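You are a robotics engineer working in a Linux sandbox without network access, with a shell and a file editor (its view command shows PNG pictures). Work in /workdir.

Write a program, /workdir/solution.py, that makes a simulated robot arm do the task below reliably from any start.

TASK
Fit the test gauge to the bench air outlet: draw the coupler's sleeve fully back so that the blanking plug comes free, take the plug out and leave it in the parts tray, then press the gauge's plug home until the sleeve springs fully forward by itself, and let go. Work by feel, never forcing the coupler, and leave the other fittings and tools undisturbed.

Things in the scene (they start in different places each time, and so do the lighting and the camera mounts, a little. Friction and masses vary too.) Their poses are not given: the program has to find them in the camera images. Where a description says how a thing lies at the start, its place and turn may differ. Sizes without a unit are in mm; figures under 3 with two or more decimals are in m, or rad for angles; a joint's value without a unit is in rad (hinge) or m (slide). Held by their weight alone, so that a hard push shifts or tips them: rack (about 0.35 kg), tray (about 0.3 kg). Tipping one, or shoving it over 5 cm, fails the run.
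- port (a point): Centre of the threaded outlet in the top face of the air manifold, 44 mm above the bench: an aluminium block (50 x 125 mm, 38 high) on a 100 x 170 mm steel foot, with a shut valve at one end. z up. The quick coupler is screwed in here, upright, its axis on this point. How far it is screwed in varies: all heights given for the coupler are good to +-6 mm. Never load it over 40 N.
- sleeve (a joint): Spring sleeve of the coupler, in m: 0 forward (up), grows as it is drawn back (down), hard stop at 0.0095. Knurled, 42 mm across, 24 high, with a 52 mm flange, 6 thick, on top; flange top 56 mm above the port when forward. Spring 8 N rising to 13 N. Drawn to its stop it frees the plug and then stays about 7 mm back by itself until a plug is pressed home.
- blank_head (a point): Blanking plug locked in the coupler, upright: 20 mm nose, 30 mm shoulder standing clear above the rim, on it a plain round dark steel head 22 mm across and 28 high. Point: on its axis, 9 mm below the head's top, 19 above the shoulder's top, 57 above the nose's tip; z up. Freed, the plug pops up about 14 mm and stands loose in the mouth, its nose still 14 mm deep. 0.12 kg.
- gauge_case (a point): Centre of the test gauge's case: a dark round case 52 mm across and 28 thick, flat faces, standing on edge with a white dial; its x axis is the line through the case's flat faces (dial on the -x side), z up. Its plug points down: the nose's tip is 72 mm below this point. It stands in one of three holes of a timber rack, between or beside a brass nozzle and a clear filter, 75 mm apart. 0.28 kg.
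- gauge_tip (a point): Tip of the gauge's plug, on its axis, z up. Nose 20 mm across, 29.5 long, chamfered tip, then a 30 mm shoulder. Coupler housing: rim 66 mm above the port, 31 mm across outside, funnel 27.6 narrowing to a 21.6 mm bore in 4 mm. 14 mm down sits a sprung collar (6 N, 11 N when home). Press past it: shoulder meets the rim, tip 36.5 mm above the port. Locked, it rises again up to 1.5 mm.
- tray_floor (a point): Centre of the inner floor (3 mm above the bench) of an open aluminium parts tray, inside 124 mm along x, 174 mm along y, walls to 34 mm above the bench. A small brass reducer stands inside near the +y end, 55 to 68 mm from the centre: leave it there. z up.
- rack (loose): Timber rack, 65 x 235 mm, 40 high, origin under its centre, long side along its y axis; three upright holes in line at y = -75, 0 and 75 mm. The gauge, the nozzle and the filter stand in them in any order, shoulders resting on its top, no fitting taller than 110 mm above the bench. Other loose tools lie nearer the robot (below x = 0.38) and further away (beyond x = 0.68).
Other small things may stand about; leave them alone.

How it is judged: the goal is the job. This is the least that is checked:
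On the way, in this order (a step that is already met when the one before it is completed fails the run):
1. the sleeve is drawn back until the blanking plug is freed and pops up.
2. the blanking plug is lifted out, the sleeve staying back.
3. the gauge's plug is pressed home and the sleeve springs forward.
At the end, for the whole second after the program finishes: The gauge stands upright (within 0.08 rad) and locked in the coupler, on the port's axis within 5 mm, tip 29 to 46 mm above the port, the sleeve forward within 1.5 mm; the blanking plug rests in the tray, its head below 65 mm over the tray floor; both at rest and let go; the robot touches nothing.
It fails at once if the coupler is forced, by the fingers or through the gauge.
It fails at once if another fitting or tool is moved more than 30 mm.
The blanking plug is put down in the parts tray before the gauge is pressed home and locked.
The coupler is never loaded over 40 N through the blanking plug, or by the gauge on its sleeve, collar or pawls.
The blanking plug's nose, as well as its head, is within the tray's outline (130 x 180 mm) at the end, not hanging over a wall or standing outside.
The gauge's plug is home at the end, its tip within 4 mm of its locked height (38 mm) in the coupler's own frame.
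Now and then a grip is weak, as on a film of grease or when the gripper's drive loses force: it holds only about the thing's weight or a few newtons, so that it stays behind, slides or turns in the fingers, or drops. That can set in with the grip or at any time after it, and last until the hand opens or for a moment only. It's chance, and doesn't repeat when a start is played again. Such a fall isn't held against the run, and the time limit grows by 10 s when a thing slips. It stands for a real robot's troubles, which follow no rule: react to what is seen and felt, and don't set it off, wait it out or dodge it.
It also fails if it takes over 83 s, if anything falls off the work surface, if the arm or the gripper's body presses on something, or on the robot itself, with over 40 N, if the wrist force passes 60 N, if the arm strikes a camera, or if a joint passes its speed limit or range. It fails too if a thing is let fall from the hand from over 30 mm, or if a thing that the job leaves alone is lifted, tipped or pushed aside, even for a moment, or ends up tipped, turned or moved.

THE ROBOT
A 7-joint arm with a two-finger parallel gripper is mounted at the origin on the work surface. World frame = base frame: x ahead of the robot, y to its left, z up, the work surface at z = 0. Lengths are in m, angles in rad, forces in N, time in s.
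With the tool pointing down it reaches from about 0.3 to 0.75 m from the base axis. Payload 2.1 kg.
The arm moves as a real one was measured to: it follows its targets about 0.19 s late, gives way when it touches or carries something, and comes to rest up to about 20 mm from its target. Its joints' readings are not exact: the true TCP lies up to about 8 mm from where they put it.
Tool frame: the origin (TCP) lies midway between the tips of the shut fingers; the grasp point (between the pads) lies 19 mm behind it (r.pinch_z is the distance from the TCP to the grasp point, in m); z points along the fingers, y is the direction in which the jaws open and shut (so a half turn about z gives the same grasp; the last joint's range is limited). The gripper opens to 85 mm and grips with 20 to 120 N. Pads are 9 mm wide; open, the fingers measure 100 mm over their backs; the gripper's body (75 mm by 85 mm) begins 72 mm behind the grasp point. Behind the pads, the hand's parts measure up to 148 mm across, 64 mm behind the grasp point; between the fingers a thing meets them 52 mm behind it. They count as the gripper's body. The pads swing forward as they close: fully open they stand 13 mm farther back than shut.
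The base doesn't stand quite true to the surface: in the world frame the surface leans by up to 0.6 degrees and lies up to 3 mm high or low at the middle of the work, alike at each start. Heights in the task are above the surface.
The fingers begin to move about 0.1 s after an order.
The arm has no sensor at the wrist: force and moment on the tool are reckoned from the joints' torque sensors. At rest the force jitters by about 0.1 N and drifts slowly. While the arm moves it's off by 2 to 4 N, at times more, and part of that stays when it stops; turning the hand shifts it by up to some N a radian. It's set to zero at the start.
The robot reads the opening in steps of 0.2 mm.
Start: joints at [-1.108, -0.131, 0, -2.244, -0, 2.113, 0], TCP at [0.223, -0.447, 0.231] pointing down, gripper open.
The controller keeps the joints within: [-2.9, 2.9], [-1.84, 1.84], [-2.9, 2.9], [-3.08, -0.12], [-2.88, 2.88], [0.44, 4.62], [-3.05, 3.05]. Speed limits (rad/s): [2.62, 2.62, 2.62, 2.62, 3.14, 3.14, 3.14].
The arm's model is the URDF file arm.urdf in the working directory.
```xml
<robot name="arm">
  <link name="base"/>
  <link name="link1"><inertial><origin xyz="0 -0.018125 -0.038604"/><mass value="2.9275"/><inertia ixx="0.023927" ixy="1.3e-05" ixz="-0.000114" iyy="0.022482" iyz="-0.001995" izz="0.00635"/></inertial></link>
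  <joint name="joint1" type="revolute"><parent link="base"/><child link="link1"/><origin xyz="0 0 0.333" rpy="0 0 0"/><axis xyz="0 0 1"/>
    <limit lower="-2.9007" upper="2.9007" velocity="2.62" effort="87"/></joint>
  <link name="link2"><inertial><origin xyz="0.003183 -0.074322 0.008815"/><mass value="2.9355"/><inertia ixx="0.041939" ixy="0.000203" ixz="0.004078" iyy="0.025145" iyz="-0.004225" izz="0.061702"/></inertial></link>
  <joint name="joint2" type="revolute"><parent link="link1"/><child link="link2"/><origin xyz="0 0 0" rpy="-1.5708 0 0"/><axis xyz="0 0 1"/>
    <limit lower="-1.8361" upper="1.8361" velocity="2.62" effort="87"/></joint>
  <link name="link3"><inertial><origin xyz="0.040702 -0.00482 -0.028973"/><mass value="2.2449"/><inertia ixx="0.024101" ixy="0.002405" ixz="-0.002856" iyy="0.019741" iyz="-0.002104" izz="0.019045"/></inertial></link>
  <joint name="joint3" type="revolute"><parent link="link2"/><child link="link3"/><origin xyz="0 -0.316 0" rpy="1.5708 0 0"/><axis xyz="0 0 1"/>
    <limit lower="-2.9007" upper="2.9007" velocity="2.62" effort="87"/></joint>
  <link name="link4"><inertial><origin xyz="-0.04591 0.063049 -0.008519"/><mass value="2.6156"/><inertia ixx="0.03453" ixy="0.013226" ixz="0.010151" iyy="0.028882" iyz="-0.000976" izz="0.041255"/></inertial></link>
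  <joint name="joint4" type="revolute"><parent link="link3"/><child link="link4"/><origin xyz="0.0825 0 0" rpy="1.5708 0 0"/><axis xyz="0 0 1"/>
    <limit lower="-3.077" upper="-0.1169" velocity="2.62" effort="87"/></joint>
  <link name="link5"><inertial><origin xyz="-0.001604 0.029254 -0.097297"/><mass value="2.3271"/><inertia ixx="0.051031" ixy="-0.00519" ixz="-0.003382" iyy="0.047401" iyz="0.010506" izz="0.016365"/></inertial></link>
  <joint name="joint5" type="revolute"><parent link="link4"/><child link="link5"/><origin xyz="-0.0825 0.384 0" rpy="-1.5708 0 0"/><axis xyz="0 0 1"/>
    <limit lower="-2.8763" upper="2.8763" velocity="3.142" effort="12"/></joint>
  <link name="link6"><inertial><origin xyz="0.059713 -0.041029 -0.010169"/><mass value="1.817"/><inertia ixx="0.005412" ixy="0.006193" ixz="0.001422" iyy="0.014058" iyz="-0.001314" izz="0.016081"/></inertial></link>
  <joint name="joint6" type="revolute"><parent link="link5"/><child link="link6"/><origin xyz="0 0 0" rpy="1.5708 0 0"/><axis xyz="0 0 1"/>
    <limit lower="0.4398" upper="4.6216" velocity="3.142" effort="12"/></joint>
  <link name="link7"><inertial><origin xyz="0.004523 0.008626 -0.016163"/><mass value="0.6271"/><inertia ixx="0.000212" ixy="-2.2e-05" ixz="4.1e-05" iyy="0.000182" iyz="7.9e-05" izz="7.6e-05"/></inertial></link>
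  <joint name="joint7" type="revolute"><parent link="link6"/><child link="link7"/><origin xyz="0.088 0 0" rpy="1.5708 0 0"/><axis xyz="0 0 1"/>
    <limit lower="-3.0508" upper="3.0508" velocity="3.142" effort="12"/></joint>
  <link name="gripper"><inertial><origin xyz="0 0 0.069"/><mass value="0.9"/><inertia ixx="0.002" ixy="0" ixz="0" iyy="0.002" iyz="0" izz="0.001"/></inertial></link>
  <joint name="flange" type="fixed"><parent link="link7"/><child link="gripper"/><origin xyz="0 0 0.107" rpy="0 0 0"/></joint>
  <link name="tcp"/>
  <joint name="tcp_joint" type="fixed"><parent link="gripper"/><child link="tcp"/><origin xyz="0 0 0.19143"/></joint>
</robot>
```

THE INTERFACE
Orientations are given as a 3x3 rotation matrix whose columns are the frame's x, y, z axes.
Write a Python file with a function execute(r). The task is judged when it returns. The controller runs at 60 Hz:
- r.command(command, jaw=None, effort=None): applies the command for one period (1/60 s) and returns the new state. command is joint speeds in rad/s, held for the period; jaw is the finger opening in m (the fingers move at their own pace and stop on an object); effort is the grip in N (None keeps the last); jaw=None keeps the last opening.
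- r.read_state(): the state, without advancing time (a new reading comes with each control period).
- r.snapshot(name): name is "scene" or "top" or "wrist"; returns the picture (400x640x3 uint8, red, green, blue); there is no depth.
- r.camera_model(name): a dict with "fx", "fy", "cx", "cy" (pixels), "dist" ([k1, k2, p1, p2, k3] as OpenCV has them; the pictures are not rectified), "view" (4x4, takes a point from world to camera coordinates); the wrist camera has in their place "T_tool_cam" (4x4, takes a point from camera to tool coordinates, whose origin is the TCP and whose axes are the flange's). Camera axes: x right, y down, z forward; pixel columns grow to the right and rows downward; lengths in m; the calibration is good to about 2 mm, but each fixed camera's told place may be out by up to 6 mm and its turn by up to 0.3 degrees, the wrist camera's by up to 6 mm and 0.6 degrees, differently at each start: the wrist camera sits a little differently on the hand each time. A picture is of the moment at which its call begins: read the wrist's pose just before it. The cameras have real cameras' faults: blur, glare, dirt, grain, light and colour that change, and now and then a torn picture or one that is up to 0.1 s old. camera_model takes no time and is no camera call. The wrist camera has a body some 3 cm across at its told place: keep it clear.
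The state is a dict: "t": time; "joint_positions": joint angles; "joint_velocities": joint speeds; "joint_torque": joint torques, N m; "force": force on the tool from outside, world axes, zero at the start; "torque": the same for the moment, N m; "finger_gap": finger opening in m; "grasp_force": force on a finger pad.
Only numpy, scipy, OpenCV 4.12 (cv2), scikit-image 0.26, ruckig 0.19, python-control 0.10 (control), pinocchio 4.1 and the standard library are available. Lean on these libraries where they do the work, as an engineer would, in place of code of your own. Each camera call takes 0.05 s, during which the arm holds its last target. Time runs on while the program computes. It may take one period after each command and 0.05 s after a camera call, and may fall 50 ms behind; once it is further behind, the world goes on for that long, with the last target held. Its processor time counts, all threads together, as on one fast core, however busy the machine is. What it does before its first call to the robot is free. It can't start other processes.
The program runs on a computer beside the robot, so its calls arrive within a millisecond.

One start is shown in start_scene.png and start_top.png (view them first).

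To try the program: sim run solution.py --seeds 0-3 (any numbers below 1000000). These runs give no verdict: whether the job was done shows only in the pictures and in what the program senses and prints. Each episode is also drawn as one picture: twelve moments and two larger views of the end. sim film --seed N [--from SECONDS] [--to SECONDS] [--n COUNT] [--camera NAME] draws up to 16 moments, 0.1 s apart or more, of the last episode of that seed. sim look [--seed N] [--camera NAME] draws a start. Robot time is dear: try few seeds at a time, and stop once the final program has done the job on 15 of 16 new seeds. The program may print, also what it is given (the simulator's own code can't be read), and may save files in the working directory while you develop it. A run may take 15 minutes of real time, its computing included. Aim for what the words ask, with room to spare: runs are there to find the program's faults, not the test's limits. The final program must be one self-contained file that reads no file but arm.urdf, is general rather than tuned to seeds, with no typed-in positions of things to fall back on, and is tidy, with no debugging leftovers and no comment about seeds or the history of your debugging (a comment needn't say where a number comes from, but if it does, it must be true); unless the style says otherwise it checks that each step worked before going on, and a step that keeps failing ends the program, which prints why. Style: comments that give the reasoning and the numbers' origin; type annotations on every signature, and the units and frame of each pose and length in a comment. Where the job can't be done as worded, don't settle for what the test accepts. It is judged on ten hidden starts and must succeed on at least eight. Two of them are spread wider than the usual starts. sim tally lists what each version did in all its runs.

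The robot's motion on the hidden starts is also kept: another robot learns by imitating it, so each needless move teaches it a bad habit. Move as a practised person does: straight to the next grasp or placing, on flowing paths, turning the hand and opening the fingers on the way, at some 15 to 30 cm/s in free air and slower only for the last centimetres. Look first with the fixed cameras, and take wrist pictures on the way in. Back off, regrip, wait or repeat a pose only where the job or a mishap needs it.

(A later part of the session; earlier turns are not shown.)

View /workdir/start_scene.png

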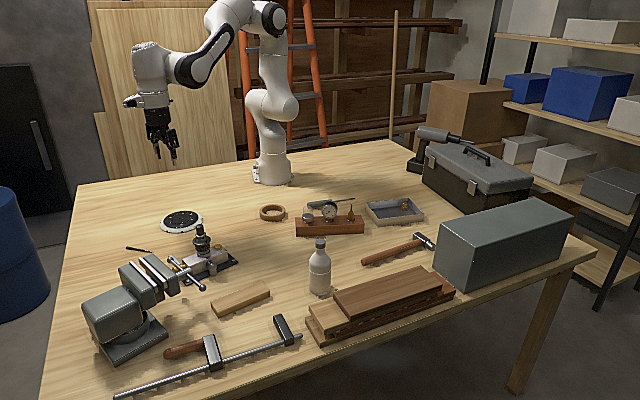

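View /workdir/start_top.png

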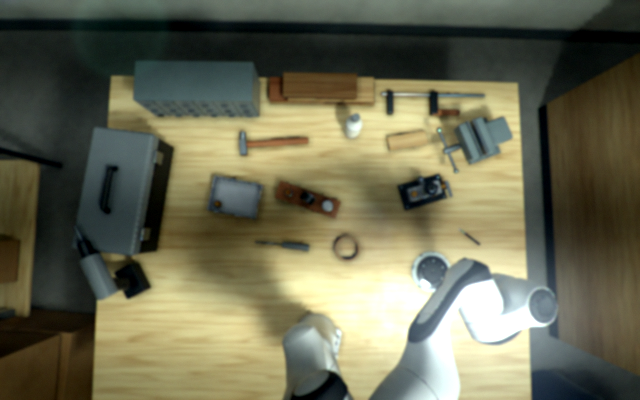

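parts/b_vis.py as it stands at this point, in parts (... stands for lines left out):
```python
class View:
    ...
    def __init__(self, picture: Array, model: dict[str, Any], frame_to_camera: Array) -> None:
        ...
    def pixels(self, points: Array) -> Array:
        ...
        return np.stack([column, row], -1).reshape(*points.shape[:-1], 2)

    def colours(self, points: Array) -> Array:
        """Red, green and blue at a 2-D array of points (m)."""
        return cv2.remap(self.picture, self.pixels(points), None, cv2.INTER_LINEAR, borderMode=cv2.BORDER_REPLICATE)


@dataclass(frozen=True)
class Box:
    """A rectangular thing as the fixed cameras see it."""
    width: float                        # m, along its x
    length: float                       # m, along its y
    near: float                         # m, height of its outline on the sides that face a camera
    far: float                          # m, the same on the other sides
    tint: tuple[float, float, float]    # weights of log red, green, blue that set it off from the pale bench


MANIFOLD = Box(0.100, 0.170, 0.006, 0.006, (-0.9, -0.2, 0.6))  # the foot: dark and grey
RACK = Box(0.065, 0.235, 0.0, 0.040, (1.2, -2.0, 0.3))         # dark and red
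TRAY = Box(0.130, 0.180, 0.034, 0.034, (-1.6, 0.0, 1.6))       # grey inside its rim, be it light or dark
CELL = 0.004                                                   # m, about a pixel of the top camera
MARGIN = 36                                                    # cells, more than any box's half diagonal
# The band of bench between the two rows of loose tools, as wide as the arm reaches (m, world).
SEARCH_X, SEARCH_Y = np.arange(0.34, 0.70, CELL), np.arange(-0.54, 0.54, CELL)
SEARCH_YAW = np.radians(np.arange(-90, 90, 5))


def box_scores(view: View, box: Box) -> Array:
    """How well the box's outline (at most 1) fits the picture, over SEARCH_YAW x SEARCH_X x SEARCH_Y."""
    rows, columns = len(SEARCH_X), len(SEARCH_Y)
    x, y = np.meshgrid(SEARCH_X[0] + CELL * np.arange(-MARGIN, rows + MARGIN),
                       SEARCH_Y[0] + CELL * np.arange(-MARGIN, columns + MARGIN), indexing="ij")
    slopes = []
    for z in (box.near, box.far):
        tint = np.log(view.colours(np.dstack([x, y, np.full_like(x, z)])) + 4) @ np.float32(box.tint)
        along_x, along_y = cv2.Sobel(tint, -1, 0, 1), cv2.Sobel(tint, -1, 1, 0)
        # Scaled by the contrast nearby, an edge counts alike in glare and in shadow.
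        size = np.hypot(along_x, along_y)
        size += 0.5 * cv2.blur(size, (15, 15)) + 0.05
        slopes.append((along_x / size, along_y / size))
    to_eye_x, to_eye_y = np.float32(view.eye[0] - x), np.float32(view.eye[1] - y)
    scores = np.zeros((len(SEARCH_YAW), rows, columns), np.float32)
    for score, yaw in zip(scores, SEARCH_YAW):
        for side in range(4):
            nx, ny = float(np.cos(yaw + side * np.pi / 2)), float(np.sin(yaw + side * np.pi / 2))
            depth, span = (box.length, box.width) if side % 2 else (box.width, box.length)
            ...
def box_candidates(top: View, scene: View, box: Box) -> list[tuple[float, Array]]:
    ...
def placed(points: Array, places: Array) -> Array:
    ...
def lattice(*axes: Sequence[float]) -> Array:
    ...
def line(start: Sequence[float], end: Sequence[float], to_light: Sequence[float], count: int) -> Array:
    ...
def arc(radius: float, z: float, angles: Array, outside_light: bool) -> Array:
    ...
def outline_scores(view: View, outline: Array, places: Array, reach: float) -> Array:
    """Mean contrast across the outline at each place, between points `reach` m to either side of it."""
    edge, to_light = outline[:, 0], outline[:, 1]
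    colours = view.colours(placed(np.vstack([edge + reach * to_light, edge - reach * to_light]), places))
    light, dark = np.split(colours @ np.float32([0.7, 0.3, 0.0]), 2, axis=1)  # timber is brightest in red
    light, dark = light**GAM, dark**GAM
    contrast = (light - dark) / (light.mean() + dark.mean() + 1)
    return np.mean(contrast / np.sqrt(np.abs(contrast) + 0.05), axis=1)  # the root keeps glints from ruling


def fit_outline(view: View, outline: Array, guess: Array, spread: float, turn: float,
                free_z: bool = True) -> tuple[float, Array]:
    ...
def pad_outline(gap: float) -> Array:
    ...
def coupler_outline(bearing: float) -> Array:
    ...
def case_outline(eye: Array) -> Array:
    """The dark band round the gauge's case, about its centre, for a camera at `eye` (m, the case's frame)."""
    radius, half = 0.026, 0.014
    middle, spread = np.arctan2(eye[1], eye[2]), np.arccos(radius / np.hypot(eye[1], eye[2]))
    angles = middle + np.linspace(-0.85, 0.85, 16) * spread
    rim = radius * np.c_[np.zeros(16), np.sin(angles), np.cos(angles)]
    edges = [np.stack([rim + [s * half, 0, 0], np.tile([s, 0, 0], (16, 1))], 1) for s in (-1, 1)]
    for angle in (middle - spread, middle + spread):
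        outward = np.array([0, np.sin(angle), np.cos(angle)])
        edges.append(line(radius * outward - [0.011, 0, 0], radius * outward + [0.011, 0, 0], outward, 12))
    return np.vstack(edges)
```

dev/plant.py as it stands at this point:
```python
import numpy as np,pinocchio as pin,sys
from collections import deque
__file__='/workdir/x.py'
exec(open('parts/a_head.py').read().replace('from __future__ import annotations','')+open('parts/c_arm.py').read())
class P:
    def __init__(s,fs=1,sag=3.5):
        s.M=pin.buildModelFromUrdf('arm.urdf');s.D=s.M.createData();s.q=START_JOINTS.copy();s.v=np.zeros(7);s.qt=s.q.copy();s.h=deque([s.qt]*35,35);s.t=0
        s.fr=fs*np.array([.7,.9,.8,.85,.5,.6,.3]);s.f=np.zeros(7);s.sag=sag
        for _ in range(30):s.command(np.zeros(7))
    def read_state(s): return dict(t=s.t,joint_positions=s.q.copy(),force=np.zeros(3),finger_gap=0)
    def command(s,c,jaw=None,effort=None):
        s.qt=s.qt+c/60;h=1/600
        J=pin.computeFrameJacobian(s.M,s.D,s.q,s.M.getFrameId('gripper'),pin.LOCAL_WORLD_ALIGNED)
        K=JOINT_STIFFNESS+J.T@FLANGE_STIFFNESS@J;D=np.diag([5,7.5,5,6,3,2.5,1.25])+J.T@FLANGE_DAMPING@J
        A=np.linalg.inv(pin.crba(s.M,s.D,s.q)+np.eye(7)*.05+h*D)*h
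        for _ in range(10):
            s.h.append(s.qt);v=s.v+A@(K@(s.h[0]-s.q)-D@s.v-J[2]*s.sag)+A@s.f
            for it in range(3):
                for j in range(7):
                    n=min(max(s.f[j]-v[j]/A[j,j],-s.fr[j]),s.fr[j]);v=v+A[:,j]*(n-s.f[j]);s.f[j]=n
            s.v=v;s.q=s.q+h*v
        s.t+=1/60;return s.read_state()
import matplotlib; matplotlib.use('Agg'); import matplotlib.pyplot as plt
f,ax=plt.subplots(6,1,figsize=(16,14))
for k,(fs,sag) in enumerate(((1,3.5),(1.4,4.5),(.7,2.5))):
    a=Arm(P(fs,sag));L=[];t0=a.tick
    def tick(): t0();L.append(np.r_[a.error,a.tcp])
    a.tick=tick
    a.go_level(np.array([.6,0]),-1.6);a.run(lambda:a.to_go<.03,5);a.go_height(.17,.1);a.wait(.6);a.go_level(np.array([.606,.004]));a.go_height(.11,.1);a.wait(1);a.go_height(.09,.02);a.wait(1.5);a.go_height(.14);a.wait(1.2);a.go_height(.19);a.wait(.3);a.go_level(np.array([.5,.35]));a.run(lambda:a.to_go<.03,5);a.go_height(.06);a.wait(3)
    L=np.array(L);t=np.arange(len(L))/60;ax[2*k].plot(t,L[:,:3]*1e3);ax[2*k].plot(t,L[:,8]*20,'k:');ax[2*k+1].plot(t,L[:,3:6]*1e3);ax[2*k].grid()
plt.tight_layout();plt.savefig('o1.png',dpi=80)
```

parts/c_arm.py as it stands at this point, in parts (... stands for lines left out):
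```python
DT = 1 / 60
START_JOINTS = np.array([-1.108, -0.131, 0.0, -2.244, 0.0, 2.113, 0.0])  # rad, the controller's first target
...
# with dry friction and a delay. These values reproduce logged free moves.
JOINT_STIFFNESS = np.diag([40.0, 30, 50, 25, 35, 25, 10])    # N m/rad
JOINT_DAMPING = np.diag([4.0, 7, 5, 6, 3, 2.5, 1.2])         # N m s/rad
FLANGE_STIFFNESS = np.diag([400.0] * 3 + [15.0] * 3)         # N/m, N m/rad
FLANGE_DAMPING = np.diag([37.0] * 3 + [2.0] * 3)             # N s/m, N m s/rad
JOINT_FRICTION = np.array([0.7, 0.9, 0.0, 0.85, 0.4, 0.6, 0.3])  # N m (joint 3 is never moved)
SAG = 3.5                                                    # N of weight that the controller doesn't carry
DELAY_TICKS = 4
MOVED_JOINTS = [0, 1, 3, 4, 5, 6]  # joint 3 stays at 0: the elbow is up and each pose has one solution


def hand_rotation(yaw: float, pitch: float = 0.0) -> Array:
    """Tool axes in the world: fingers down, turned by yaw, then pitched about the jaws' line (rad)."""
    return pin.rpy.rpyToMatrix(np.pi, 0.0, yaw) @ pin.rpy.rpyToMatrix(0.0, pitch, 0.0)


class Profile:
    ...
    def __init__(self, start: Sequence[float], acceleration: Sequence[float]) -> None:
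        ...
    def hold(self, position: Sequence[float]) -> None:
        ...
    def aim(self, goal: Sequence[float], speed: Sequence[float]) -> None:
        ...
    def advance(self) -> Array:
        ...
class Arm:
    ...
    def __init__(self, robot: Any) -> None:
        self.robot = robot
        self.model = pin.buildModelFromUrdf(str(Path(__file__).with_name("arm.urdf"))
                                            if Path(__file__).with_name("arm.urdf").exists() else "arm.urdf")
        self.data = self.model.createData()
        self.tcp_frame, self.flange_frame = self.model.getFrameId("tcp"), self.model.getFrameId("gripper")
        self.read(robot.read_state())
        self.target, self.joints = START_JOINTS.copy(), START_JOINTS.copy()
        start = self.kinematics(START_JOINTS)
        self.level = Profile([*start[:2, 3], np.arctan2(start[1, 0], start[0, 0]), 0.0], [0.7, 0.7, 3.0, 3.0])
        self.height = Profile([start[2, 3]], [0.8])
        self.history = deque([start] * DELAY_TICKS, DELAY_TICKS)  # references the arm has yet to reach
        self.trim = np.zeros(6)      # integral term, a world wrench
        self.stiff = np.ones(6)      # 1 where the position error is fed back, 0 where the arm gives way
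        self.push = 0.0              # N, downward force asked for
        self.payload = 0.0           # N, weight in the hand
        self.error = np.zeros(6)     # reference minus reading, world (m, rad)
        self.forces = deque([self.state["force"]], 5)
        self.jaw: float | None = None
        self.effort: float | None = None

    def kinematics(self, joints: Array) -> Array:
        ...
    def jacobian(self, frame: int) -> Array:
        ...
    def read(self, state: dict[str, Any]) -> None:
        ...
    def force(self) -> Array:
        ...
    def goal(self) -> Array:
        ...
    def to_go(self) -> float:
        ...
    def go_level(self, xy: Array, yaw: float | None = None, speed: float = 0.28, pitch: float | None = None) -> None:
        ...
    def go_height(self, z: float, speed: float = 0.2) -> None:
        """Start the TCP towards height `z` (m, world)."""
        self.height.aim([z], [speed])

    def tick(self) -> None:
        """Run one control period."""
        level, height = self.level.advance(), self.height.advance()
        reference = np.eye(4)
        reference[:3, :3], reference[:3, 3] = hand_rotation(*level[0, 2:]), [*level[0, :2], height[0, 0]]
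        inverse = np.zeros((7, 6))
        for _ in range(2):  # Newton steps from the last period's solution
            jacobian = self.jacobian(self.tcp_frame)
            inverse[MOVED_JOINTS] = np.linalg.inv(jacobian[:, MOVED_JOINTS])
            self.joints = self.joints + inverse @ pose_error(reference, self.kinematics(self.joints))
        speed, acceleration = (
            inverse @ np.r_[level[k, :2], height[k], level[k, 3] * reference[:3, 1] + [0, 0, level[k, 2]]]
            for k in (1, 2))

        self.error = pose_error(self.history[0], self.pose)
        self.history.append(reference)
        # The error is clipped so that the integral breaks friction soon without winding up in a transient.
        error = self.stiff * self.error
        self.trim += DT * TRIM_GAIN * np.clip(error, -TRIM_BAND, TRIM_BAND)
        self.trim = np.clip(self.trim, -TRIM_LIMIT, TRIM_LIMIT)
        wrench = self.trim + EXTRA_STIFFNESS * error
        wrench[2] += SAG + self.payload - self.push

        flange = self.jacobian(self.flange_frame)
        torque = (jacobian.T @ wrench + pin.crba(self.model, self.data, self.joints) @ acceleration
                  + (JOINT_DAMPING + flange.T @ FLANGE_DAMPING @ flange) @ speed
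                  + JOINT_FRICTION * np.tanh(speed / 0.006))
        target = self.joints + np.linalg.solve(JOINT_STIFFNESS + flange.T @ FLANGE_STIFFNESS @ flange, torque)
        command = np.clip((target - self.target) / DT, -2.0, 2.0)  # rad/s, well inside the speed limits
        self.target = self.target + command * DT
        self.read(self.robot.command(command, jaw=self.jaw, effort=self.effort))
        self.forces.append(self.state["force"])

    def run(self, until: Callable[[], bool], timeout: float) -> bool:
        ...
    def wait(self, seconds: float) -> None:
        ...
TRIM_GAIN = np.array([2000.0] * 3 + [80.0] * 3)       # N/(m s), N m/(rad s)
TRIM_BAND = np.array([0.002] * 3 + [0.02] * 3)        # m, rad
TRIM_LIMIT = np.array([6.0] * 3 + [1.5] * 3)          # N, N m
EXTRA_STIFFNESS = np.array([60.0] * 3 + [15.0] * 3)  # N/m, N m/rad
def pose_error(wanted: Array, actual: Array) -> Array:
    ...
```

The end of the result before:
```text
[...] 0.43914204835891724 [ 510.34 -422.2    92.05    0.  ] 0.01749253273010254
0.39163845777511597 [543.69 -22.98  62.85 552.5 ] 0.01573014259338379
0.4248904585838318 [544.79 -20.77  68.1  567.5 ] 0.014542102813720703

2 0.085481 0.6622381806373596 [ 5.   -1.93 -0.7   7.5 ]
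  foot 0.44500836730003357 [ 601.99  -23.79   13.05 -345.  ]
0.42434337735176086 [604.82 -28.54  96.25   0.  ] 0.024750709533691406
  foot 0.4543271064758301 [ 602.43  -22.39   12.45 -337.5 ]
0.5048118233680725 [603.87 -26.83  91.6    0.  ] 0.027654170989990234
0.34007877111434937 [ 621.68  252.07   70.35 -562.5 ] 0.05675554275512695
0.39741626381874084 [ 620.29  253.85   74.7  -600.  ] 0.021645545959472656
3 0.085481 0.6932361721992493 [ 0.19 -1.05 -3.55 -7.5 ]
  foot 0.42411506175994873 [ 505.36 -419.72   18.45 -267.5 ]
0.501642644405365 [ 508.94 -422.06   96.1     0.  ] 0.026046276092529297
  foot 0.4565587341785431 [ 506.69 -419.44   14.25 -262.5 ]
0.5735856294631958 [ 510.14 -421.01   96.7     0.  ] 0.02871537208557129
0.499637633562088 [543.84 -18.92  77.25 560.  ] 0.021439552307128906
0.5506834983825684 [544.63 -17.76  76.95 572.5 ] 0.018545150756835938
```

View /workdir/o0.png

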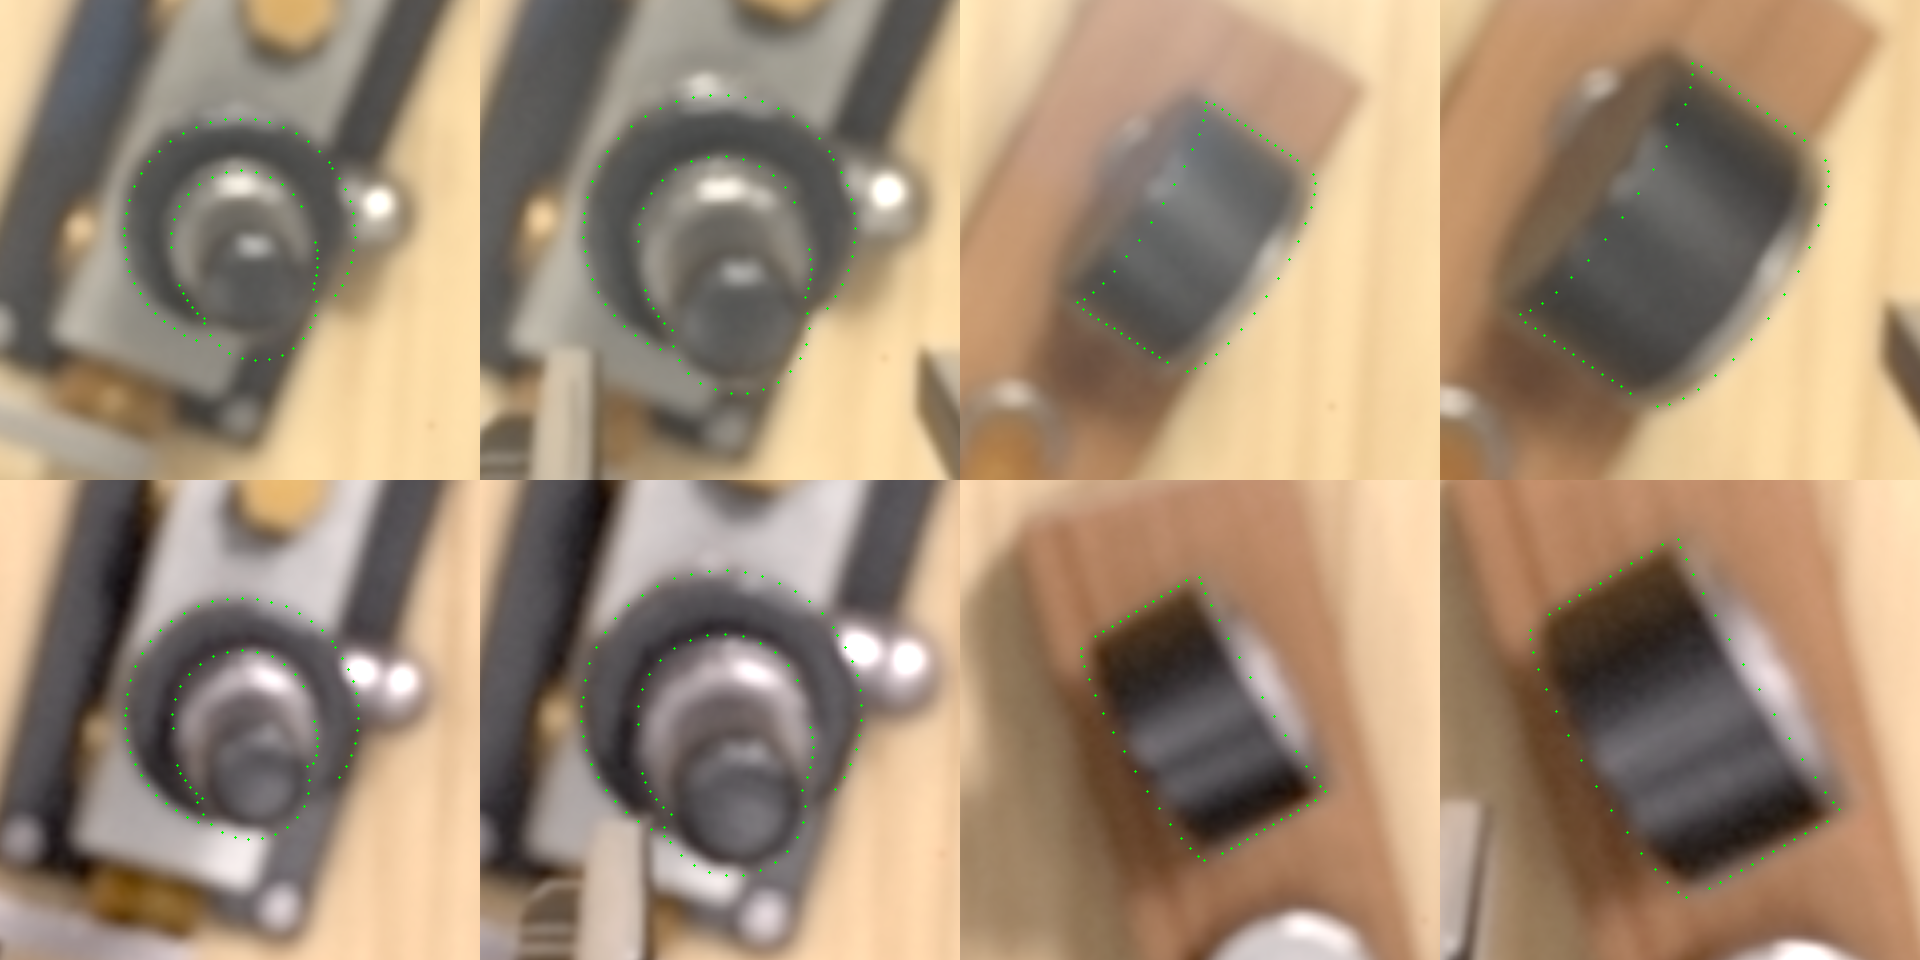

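```bash
cd /workdir; python - <<'E'
s=open('parts/b_vis.py').read()
s=s.replace("    light, dark = light**GAM, dark**GAM\n","")
s=s.replace("(-0.9, -0.2, 0.6))  # the foot: dark and grey","(-1.0, 0.0, 0.2))  # the foot: dark and grey")
s=s.replace("radius, half = 0.026, 0.014","radius, half = 0.025, 0.013")
s+='''

@dataclass
class Layout:
    """What the fixed cameras tell, as world places good to about 15 mm."""
    flange: Array        # centre of the sleeve's flange, its top face
    holes: list[Array]   # where the gauge's case would be in each hole of the rack, the likeliest first
    spot: Array          # where to stand the blanking plug on the tray's floor


def survey(top: View, scene: View) -> Layout:
    """Find the three fixtures, which of the rack's holes has the gauge, and the tray's free end."""
    places: list[Array] = []
    for name, box in (("tray", TRAY), ("rack", RACK), ("manifold", MANIFOLD)):  # the most distinct first
        free = [place for score, place in box_candidates(top, scene, box)
                if score > 0.15 and all(np.linalg.norm(place[:2] - other[:2]) > 0.11 for other in places)]
        if not free:
            raise StepFailed(f"the fixed cameras don't show the {name}")
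        places.append(free[0])
    tray, rack, manifold = places

    # The case's band is darker in red than timber, brass or the filter, from above and from the side.
    holes = [np.r_[placed([0, y, CASE_HEIGHT], rack)[0, 0], rack[3]] for y in (-0.075, 0.0, 0.075)]
    band = lattice(np.linspace(-0.012, 0.012, 5), np.linspace(-0.018, 0.018, 7), [0.022])
    red = sum(np.log(np.percentile(view.colours(placed(band, holes))[..., 0], 30, axis=1) + 4)
              for view in (top, scene))

    # The reducer is the only brass (much red, little blue) in the grey tray. The plug goes 20 mm the other way.
    ends = [lattice(np.linspace(-0.045, 0.045, 16), s * np.linspace(0.045, 0.07, 6), [0.015]) for s in (1, -1)]
    brass = [np.percentile(np.log(top.colours(placed(end, tray)) + 4) @ [1, 0, -1], 95) for end in ends]
    spot = placed([0, -0.02 if brass[0] > brass[1] else 0.02, TRAY_FLOOR], tray)[0, 0]
    return Layout(np.r_[manifold[:2], FLANGE_HEIGHT, 0.0], [holes[k] for k in np.argsort(red)], np.r_[spot, tray[3]])
'''
open('parts/b_vis.py','w').write(s)
s=open('parts/c_arm.py').read()
s=s.replace('''        level, height = self.level.advance()''','''        if self.pressing:
            self.height.hold([self.tcp[2]])
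        level, height = self.level.advance()''')
s=s.replace('''        self.height.aim([z], [speed])
''','''        self.pressing, self.stiff[2] = False, 1.0
        self.height.aim([z], [speed])

    def press(self, force: float) -> None:
        """One period of steering the downward force towards `force` N; the height follows what is touched."""
        self.pressing, self.stiff[2] = True, 0.0
        self.push += DT * np.clip(5.0 * (force - self.load), -PUSH_RATE, PUSH_RATE)
        self.push = float(np.clip(self.push, -14.0, 28.0))
        self.tick()
''')
s=s.replace('''        self.push = 0.0  ''','''        self.pressing = False        # whether the height is left to the contact
        self.tare = 0.0              # N, the vertical force reading that counts as no contact
        self.push = 0.0  ''')
s=s.replace('''    @property
    def goal(''','''    @property
    def load(self) -> float:
        """Force (N) with which the hand bears down on something; negative when it pulls."""
        return float(self.force[2]) - self.tare

    @property
    def goal(''')
s=s.replace('''        wrench[2] += SAG''','''        if not self.pressing:
            self.push -= np.clip(self.push, -3 * PUSH_RATE * DT, 3 * PUSH_RATE * DT)
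        wrench[2] += SAG''')
s=s.replace("DELAY_TICKS = 4\n","DELAY_TICKS = 4\nPUSH_RATE = 22.0  # N/s\n")
open('parts/c_arm.py','w').write(s)
E
cat >> parts/a_head.py <<'E'
# Sizes from the task's description, m.
FLANGE_HEIGHT = 0.100     # sleeve's flange above the bench: port 44 + 56
SLEEVE_TRAVEL = 0.0095
RIM = 0.010               # coupler's rim above the flange: 66 - 56
CASE_HEIGHT = 0.0825      # case's centre above the bench, in the rack: 40 - 29.5 + 72
CASE_TO_TIP = 0.072
NOSE = 0.0295
TRAY_FLOOR = 0.003


class StepFailed(Exception):
    """A step that could not be made to work; the message says why."""

E
cat > parts/d_task.py <<'E'

# ------------------------------------------------------------------------------------------------- the job

class Job:
    def __init__(self, robot: Any) -> None:
        self.robot, self.arm = robot, Arm(robot)
        self.lens = robot.camera_model("wrist")
        self.mount = np.array(self.lens["T_tool_cam"])

    def say(self, text: str) -> None:
        print(f"{self.arm.state['t']:5.1f} s  {text}")

    def fixed_view(self, name):
        model = self.robot.camera_model(name)
        return View(np.median([self.robot.snapshot(name) for _ in range(3)], axis=0), model, model["view"])

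    def wrist_view(self):
        self.arm.read(self.robot.read_state())
        pose = self.arm.pose
        return View(self.robot.snapshot("wrist"), self.lens, np.linalg.inv(pose @ self.mount))

    def calibrate(self):
        fits=[]
        for _ in range(3):
            view = View(self.robot.snapshot("wrist"), self.lens, np.linalg.inv(self.mount))
            fits.append(fit_outline(view, pad_outline(self.arm.gap), np.array([0,0,-.002,0]), 0.01, 0.01)[1])
        shift=np.median(fits,0)
        self.mount[:3,3]-=shift[:3]
        self.say(f"cal {shift*1e3}")

    def descend(self, z_slow, z_end, speed=0.12, slow=0.03):
        arm=self.arm
        arm.go_height(z_end, speed)
        arm.run(lambda: arm.tcp[2] < z_slow+0.12*speed+speed**2/1.6 or arm.load>9, 4)
        arm.go_height(z_end, slow)
        arm.run(lambda: arm.tcp[2] < z_slow or arm.load>9, 2)
        if arm.load<5: arm.tare=float(arm.force[2])
        arm.run(lambda: arm.load > 4 or arm.height.done, 4)
        return arm.load>4

    def press(self, force, timeout=3):
        arm=self.arm; zs=deque(maxlen=9)
        arm.push=max(arm.load,0)
        for _ in range(int(timeout/DT)):
            arm.press(force+2); zs.append(arm.tcp[2])
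            if arm.load>force and len(zs)==9 and np.ptp(zs)<0.0004: return True
        return False

    def grip(self, effort):
        arm=self.arm; arm.effort=effort; gaps=deque(maxlen=7)
        for _ in range(120):
            arm.jaw=max(arm.jaw-0.08*DT,0); arm.tick(); gaps.append(arm.gap)
            if len(gaps)==7 and np.ptp(gaps)<0.0003 and arm.jaw<arm.gap-0.016: break
        arm.jaw=0.0
        self.say(f"grip {arm.gap*1e3:.1f} {arm.state['grasp_force']:.1f}")

    def run(self):
        arm=self.arm
        top,scene=self.fixed_view("top"),self.fixed_view("scene")
        self.calibrate()
        lay=survey(top,scene); self.say(str(lay))
        yaw=lay.holes[0][3]-np.pi/2
        fl=lay.flange
        arm.go_level(fl[:2],yaw)
        arm.run(lambda: arm.to_go<0.06,6)
        arm.go_height(0.15,0.07)
        arm.run(lambda: arm.to_go<0.01,2)
        spread=.025;S=[]
        while arm.tcp[2]>0.172 or len(S)<4:
            v=self.wrist_view()
            sc,fl=fit_outline(v,coupler_outline(np.arctan2(*(v.eye-fl[:3])[1::-1])),fl,spread,0,False);spread=.01
            S.append((fl,v.eye)); self.say(f"coupler {sc:.2f} {fl*1e3} tcp {arm.tcp*1e3}")
            arm.go_level(fl[:2]); arm.wait(0.15)
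        arm.jaw=0.039; arm.tare=float(arm.force[2])
        self.descend(0.112,0.08,0.08); z0=arm.tcp[2]
        ok=self.press(18); z1=arm.tcp[2]
        self.say(f"sleeve {ok} {z0*1e3:.1f} {z1*1e3:.1f} {arm.tcp*1e3}")
        fz=z1+SLEEVE_TRAVEL+0.0017
        fl=np.r_[np.median([p[:3]+(p[:3]-e)*(fz-p[2])/(p[2]-e[2]) for p,e in S[-3:]],0),0]
        self.say(f"flange {fl*1e3}")
        arm.go_height(fz+0.039,0.12); arm.run(lambda: arm.tcp[2]>fz+0.003,1); arm.go_level(fl[:2])
        arm.run(lambda: arm.height.done,2); self.wrist_view()
        arm.stiff[:2]=0; self.grip(50); self.wrist_view(); self.say(f"tcp {arm.tcp*1e3} {arm.force}")
        arm.payload=1.2; arm.go_height(0.19,0.12); arm.run(lambda: arm.tcp[2]>fz+0.06,2); arm.stiff[:2]=1
        arm.go_level(lay.spot[:2]); arm.run(lambda: arm.to_go<0.05,6); self.wrist_view()
        arm.tare=float(arm.force[2])
        ok=self.descend(0.062,0.025,0.2,0.025); self.say(f"tray {ok} {arm.tcp*1e3} gap {arm.gap}")
        bench=arm.tcp[2]-0.043-TRAY_FLOOR
        arm.height.hold([arm.tcp[2]]); arm.payload=0; arm.jaw=0.05; arm.run(lambda: arm.gap>0.03,1)
        arm.go_height(0.17,0.25); arm.run(lambda: arm.tcp[2]>0.095,2); arm.jaw=0.07
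        g=lay.holes[0]+[0,0,bench,0]
        arm.go_level(g[:2]); arm.run(lambda: arm.to_go<0.05,6)
        arm.go_height(0.1,0.06); arm.run(lambda: arm.to_go<0.01,2)
        spread,turn=.02,.6;n=0
        while arm.tcp[2]>0.115 or n<4:
            v=self.wrist_view();n+=1
            sc,g=fit_outline(v,case_outline(pin.rpy.rpyToMatrix(0,0,-g[3])@(v.eye-g[:3])),g,spread,turn,False);spread,turn=.0075,.15
            self.say(f"gauge {sc:.2f} {g*1e3} tcp {arm.tcp*1e3}")
            arm.go_level(g[:2],g[3]-np.pi/2); arm.wait(0.15)
        arm.jaw=0.05; arm.go_height(g[2]-0.0187,0.1); arm.run(lambda: arm.height.done,2); self.wrist_view()
        arm.stiff[:2]=0; self.grip(80); self.wrist_view(); self.say(f"tcp {arm.tcp*1e3} {arm.force}")
        arm.payload=2.75; arm.go_height(0.2,0.08); arm.run(lambda: arm.tcp[2]>0.095,2); arm.stiff[:2]=1
        arm.go_height(0.2,0.2); arm.run(lambda: arm.tcp[2]>0.15,2)
        arm.go_level(fl[:2]); arm.run(lambda: arm.to_go<0.015,6); self.wrist_view()
        arm.run(lambda: arm.to_go<0.003,6)
        rim=fz+RIM+CASE_TO_TIP-0.0187
        arm.tare=float(arm.force[2])
        ok=self.descend(rim+0.008,rim-0.035,0.08,0.03); self.say(f"contact {ok} depth {(rim-arm.tcp[2])*1e3:.1f} {arm.tcp*1e3} {arm.force}")
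        arm.stiff[:2]=0
        ok=self.press(18); self.say(f"home {ok} depth {(rim-arm.tcp[2])*1e3:.1f} {arm.tcp*1e3} {arm.force}"); z=arm.tcp[2]
        for _ in range(120):
            arm.press(-7)
            if arm.load<-5 or arm.tcp[2]>z+0.008: break
        self.say(f"tug {arm.load:.1f} {(arm.tcp[2]-z)*1e3:.1f}"); self.wrist_view()
        arm.go_height(arm.tcp[2]); arm.payload=0; arm.wait(0.15); arm.jaw=0.06; arm.run(lambda: arm.gap>0.04,1)
        arm.go_height(arm.tcp[2]+0.075,0.15); arm.run(lambda: arm.height.done,2); self.wrist_view()


def execute(r: Any) -> None:
    try:
        Job(r).run()
    except StepFailed as reason:
        print(f"Stopped: {reason}")
E
cat > dev/tail.py <<'E'

import pickle as _pk, hashlib as _h, os as _os
np.set_printoptions(precision=1,suppress=True,linewidth=170)
_ex=execute
_A=[]
_i=Arm.__init__
def _init(s,r): _A.append(s); _i(s,r)
Arm.__init__=_init
class _Px:
    def __init__(s,r): s.r=r;s.log=[];s.pics=[];s.pinch_z=r.pinch_z;s.read_state=r.read_state;s.camera_model=r.camera_model
    def command(s,c,jaw=None,effort=None):
        st=s.r.command(c,jaw=jaw,effort=effort);a=_A[0];s.log.append(dict(st,err=a.error,tcp=a.tcp,push=a.push,trim=a.trim.copy(),jaw=jaw,load=a.load));return st
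    def snapshot(s,n):
        st=s.r.read_state();im=s.r.snapshot(n);s.pics.append((n,st,_A[0].kinematics(st['joint_positions']),im));return im
def execute(r):
    p=_Px(r)
    try: _ex(p)
    finally:
        import time
        _pk.dump(dict(log=p.log,pics=p.pics,m={n:r.camera_model(n) for n in('top','scene','wrist')}),open('/workdir/data/new_%d.pkl'%time.time_ns(),'wb'))
E
cat > go.sh <<'E'
#!/bin/bash
# usage: go.sh tag seed...
cd /workdir; cat parts/*.py > solution.py; cat solution.py dev/tail.py > devrun.py; tag=$1; shift
for s in "$@"; do sim run devrun.py --seeds $s | tee data/${tag}_$s.txt | grep -v '^1 run'; mv data/new_*.pkl data/${tag}_$s.pkl; done
E
chmod +x go.sh
cat > dev/pl.py <<'E'
import pickle,sys,numpy as np,cv2,matplotlib; matplotlib.use('Agg'); import matplotlib.pyplot as plt
d=pickle.load(open(f'data/{sys.argv[1]}.pkl','rb'));g=lambda k:np.array([l[k] for l in d['log']]);t=g('t')
f,a=plt.subplots(7,1,figsize=(18,15),sharex=True)
a[0].plot(t,g('tcp')[:,2]*1e3);a[0].plot(t,g('finger_gap')*1e3);a[0].plot(t,g('grasp_force'))
v=np.diff(g('tcp'),axis=0)/np.diff(t)[:,None];a[1].plot(t[1:],np.hypot(v[:,0],v[:,1]));a[1].plot(t[1:],v[:,2])
a[2].plot(t,g('err')[:,:3]*1e3);a[2].set_ylim(-6,6);a[3].plot(t,g('err')[:,3:]*1e3);a[4].plot(t,g('force'));a[4].plot(t,g('push'),'k:');a[5].plot(t,g('trim'));a[6].plot(t,g('torque'))
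for x in a:x.grid()
if len(sys.argv)>2:a[0].set_xlim(float(sys.argv[2]),float(sys.argv[3]))
plt.tight_layout();plt.savefig('o1.png',dpi=90)
W=[]
for n,st,T,im in d['pics'][9:]:
    if n=='wrist':
        c=cv2.resize(im[130:400,225:495],(360,360));c=np.uint8(255*(c/255)**.7);cv2.putText(c,'%.1f'%st['t'],(5,20),0,.6,(0,255,0));W.append(c)
W+=[W[0]*0]*(-len(W)%5);cv2.imwrite('o0.png',np.vstack([np.hstack(W[i:i+5]) for i in range(0,len(W),5)])[...,::-1])
E
./go.sh a 3; python dev/pl.py a_3
```

View /workdir/o0.png

View /workdir/o1.png

```text
seed 3: ran (26.24 s, 0.41 s of it while the program computed)
  peaks (forces smoothed over 0.04 s; joint_speed as a share of its limit): {'wrist_N': 21.25, 'joint_speed': 0.31}
  printed:
      0.0 s  cal [-0.1 -1.  -4.7 -7.5]
      0.0 s  Layout(flange=array([ 0.5, -0.4,  0.1,  0. ]), holes=[array([ 0.5, -0. ,  0.1,  0.3]), array([ 0.6, -0.2,  0.1,  0.3]), array([ 0.6, -0.1,  0.1,  0.3])], spot=array([0.4, 0.4, 0. , 0. ]))
      2.0 s  coupler 0.35 [ 509.8 -420.3  100.     0. ] tcp [ 506.2 -416.5  228.5]
      2.2 s  coupler 0.35 [ 510.  -420.3  100.     0. ] tcp [ 520.1 -415.6  215.2]
      2.4 s  coupler 0.37 [ 510.3 -420.1  100.     0. ] tcp [ 516.8 -419.3  206. ]
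      2.6 s  coupler 0.38 [ 510.4 -419.6  100.     0. ] tcp [ 512.6 -419.7  195.3]
      2.8 s  coupler 0.38 [ 510.6 -419.4  100.     0. ] tcp [ 511.8 -419.   187.1]
      3.0 s  coupler 0.39 [ 510.7 -419.2  100.     0. ] tcp [ 511.2 -418.5  177.9]
      5.3 s  sleeve True 106.1 95.9 [ 510.  -419.    95.9]
      5.3 s  flange [ 509.5 -417.7  107.1    0. ]
      6.6 s  grip 19.0 49.5
      6.6 s  tcp [ 509.6 -418.7  149.3] [0.9 0.4 2. ]
     11.7 s  tray True [409.1 352.9  54.3] gap 0.019019
     14.1 s  gauge 0.33 [542.6 -13.6  90.8 591.8] tcp [541.1  -7.4 168.1]
     14.3 s  gauge 0.33 [542.6 -13.8  90.8 579.3] tcp [546.1 -20.8 157.4]
     14.5 s  gauge 0.33 [543.3 -13.4  90.8 624.3] tcp [544.8 -19.7 149.3]
     14.7 s  gauge 0.33 [543.6 -13.2  90.8 624.3] tcp [543.8 -19.1 142.1]
     14.9 s  gauge 0.36 [543.2 -12.9  90.8 599.3] tcp [543.5 -17.7 133.7]
     15.1 s  gauge 0.37 [543.2 -12.8  90.8 619.3] tcp [543.4 -16.3 124.6]
     15.3 s  gauge 0.37 [543.2 -12.5  90.8 619.3] tcp [543.4 -15.7 115.5]
     16.7 s  grip 25.9 79.9
     16.7 s  tcp [543.2 -11.2  71.2] [-1.5 -0.9 -3.4]
     21.0 s  contact True depth 9.8 [ 509.1 -416.3  160.6] [-0.3  1.5  0.5]
     21.9 s  home True depth 24.6 [ 508.9 -415.6  145.8] [-1.4  2.4 19.2]
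     23.3 s  tug -5.2 2.6
seed 3 drawn, picture: /workdir/pics/film_27_3.png
```

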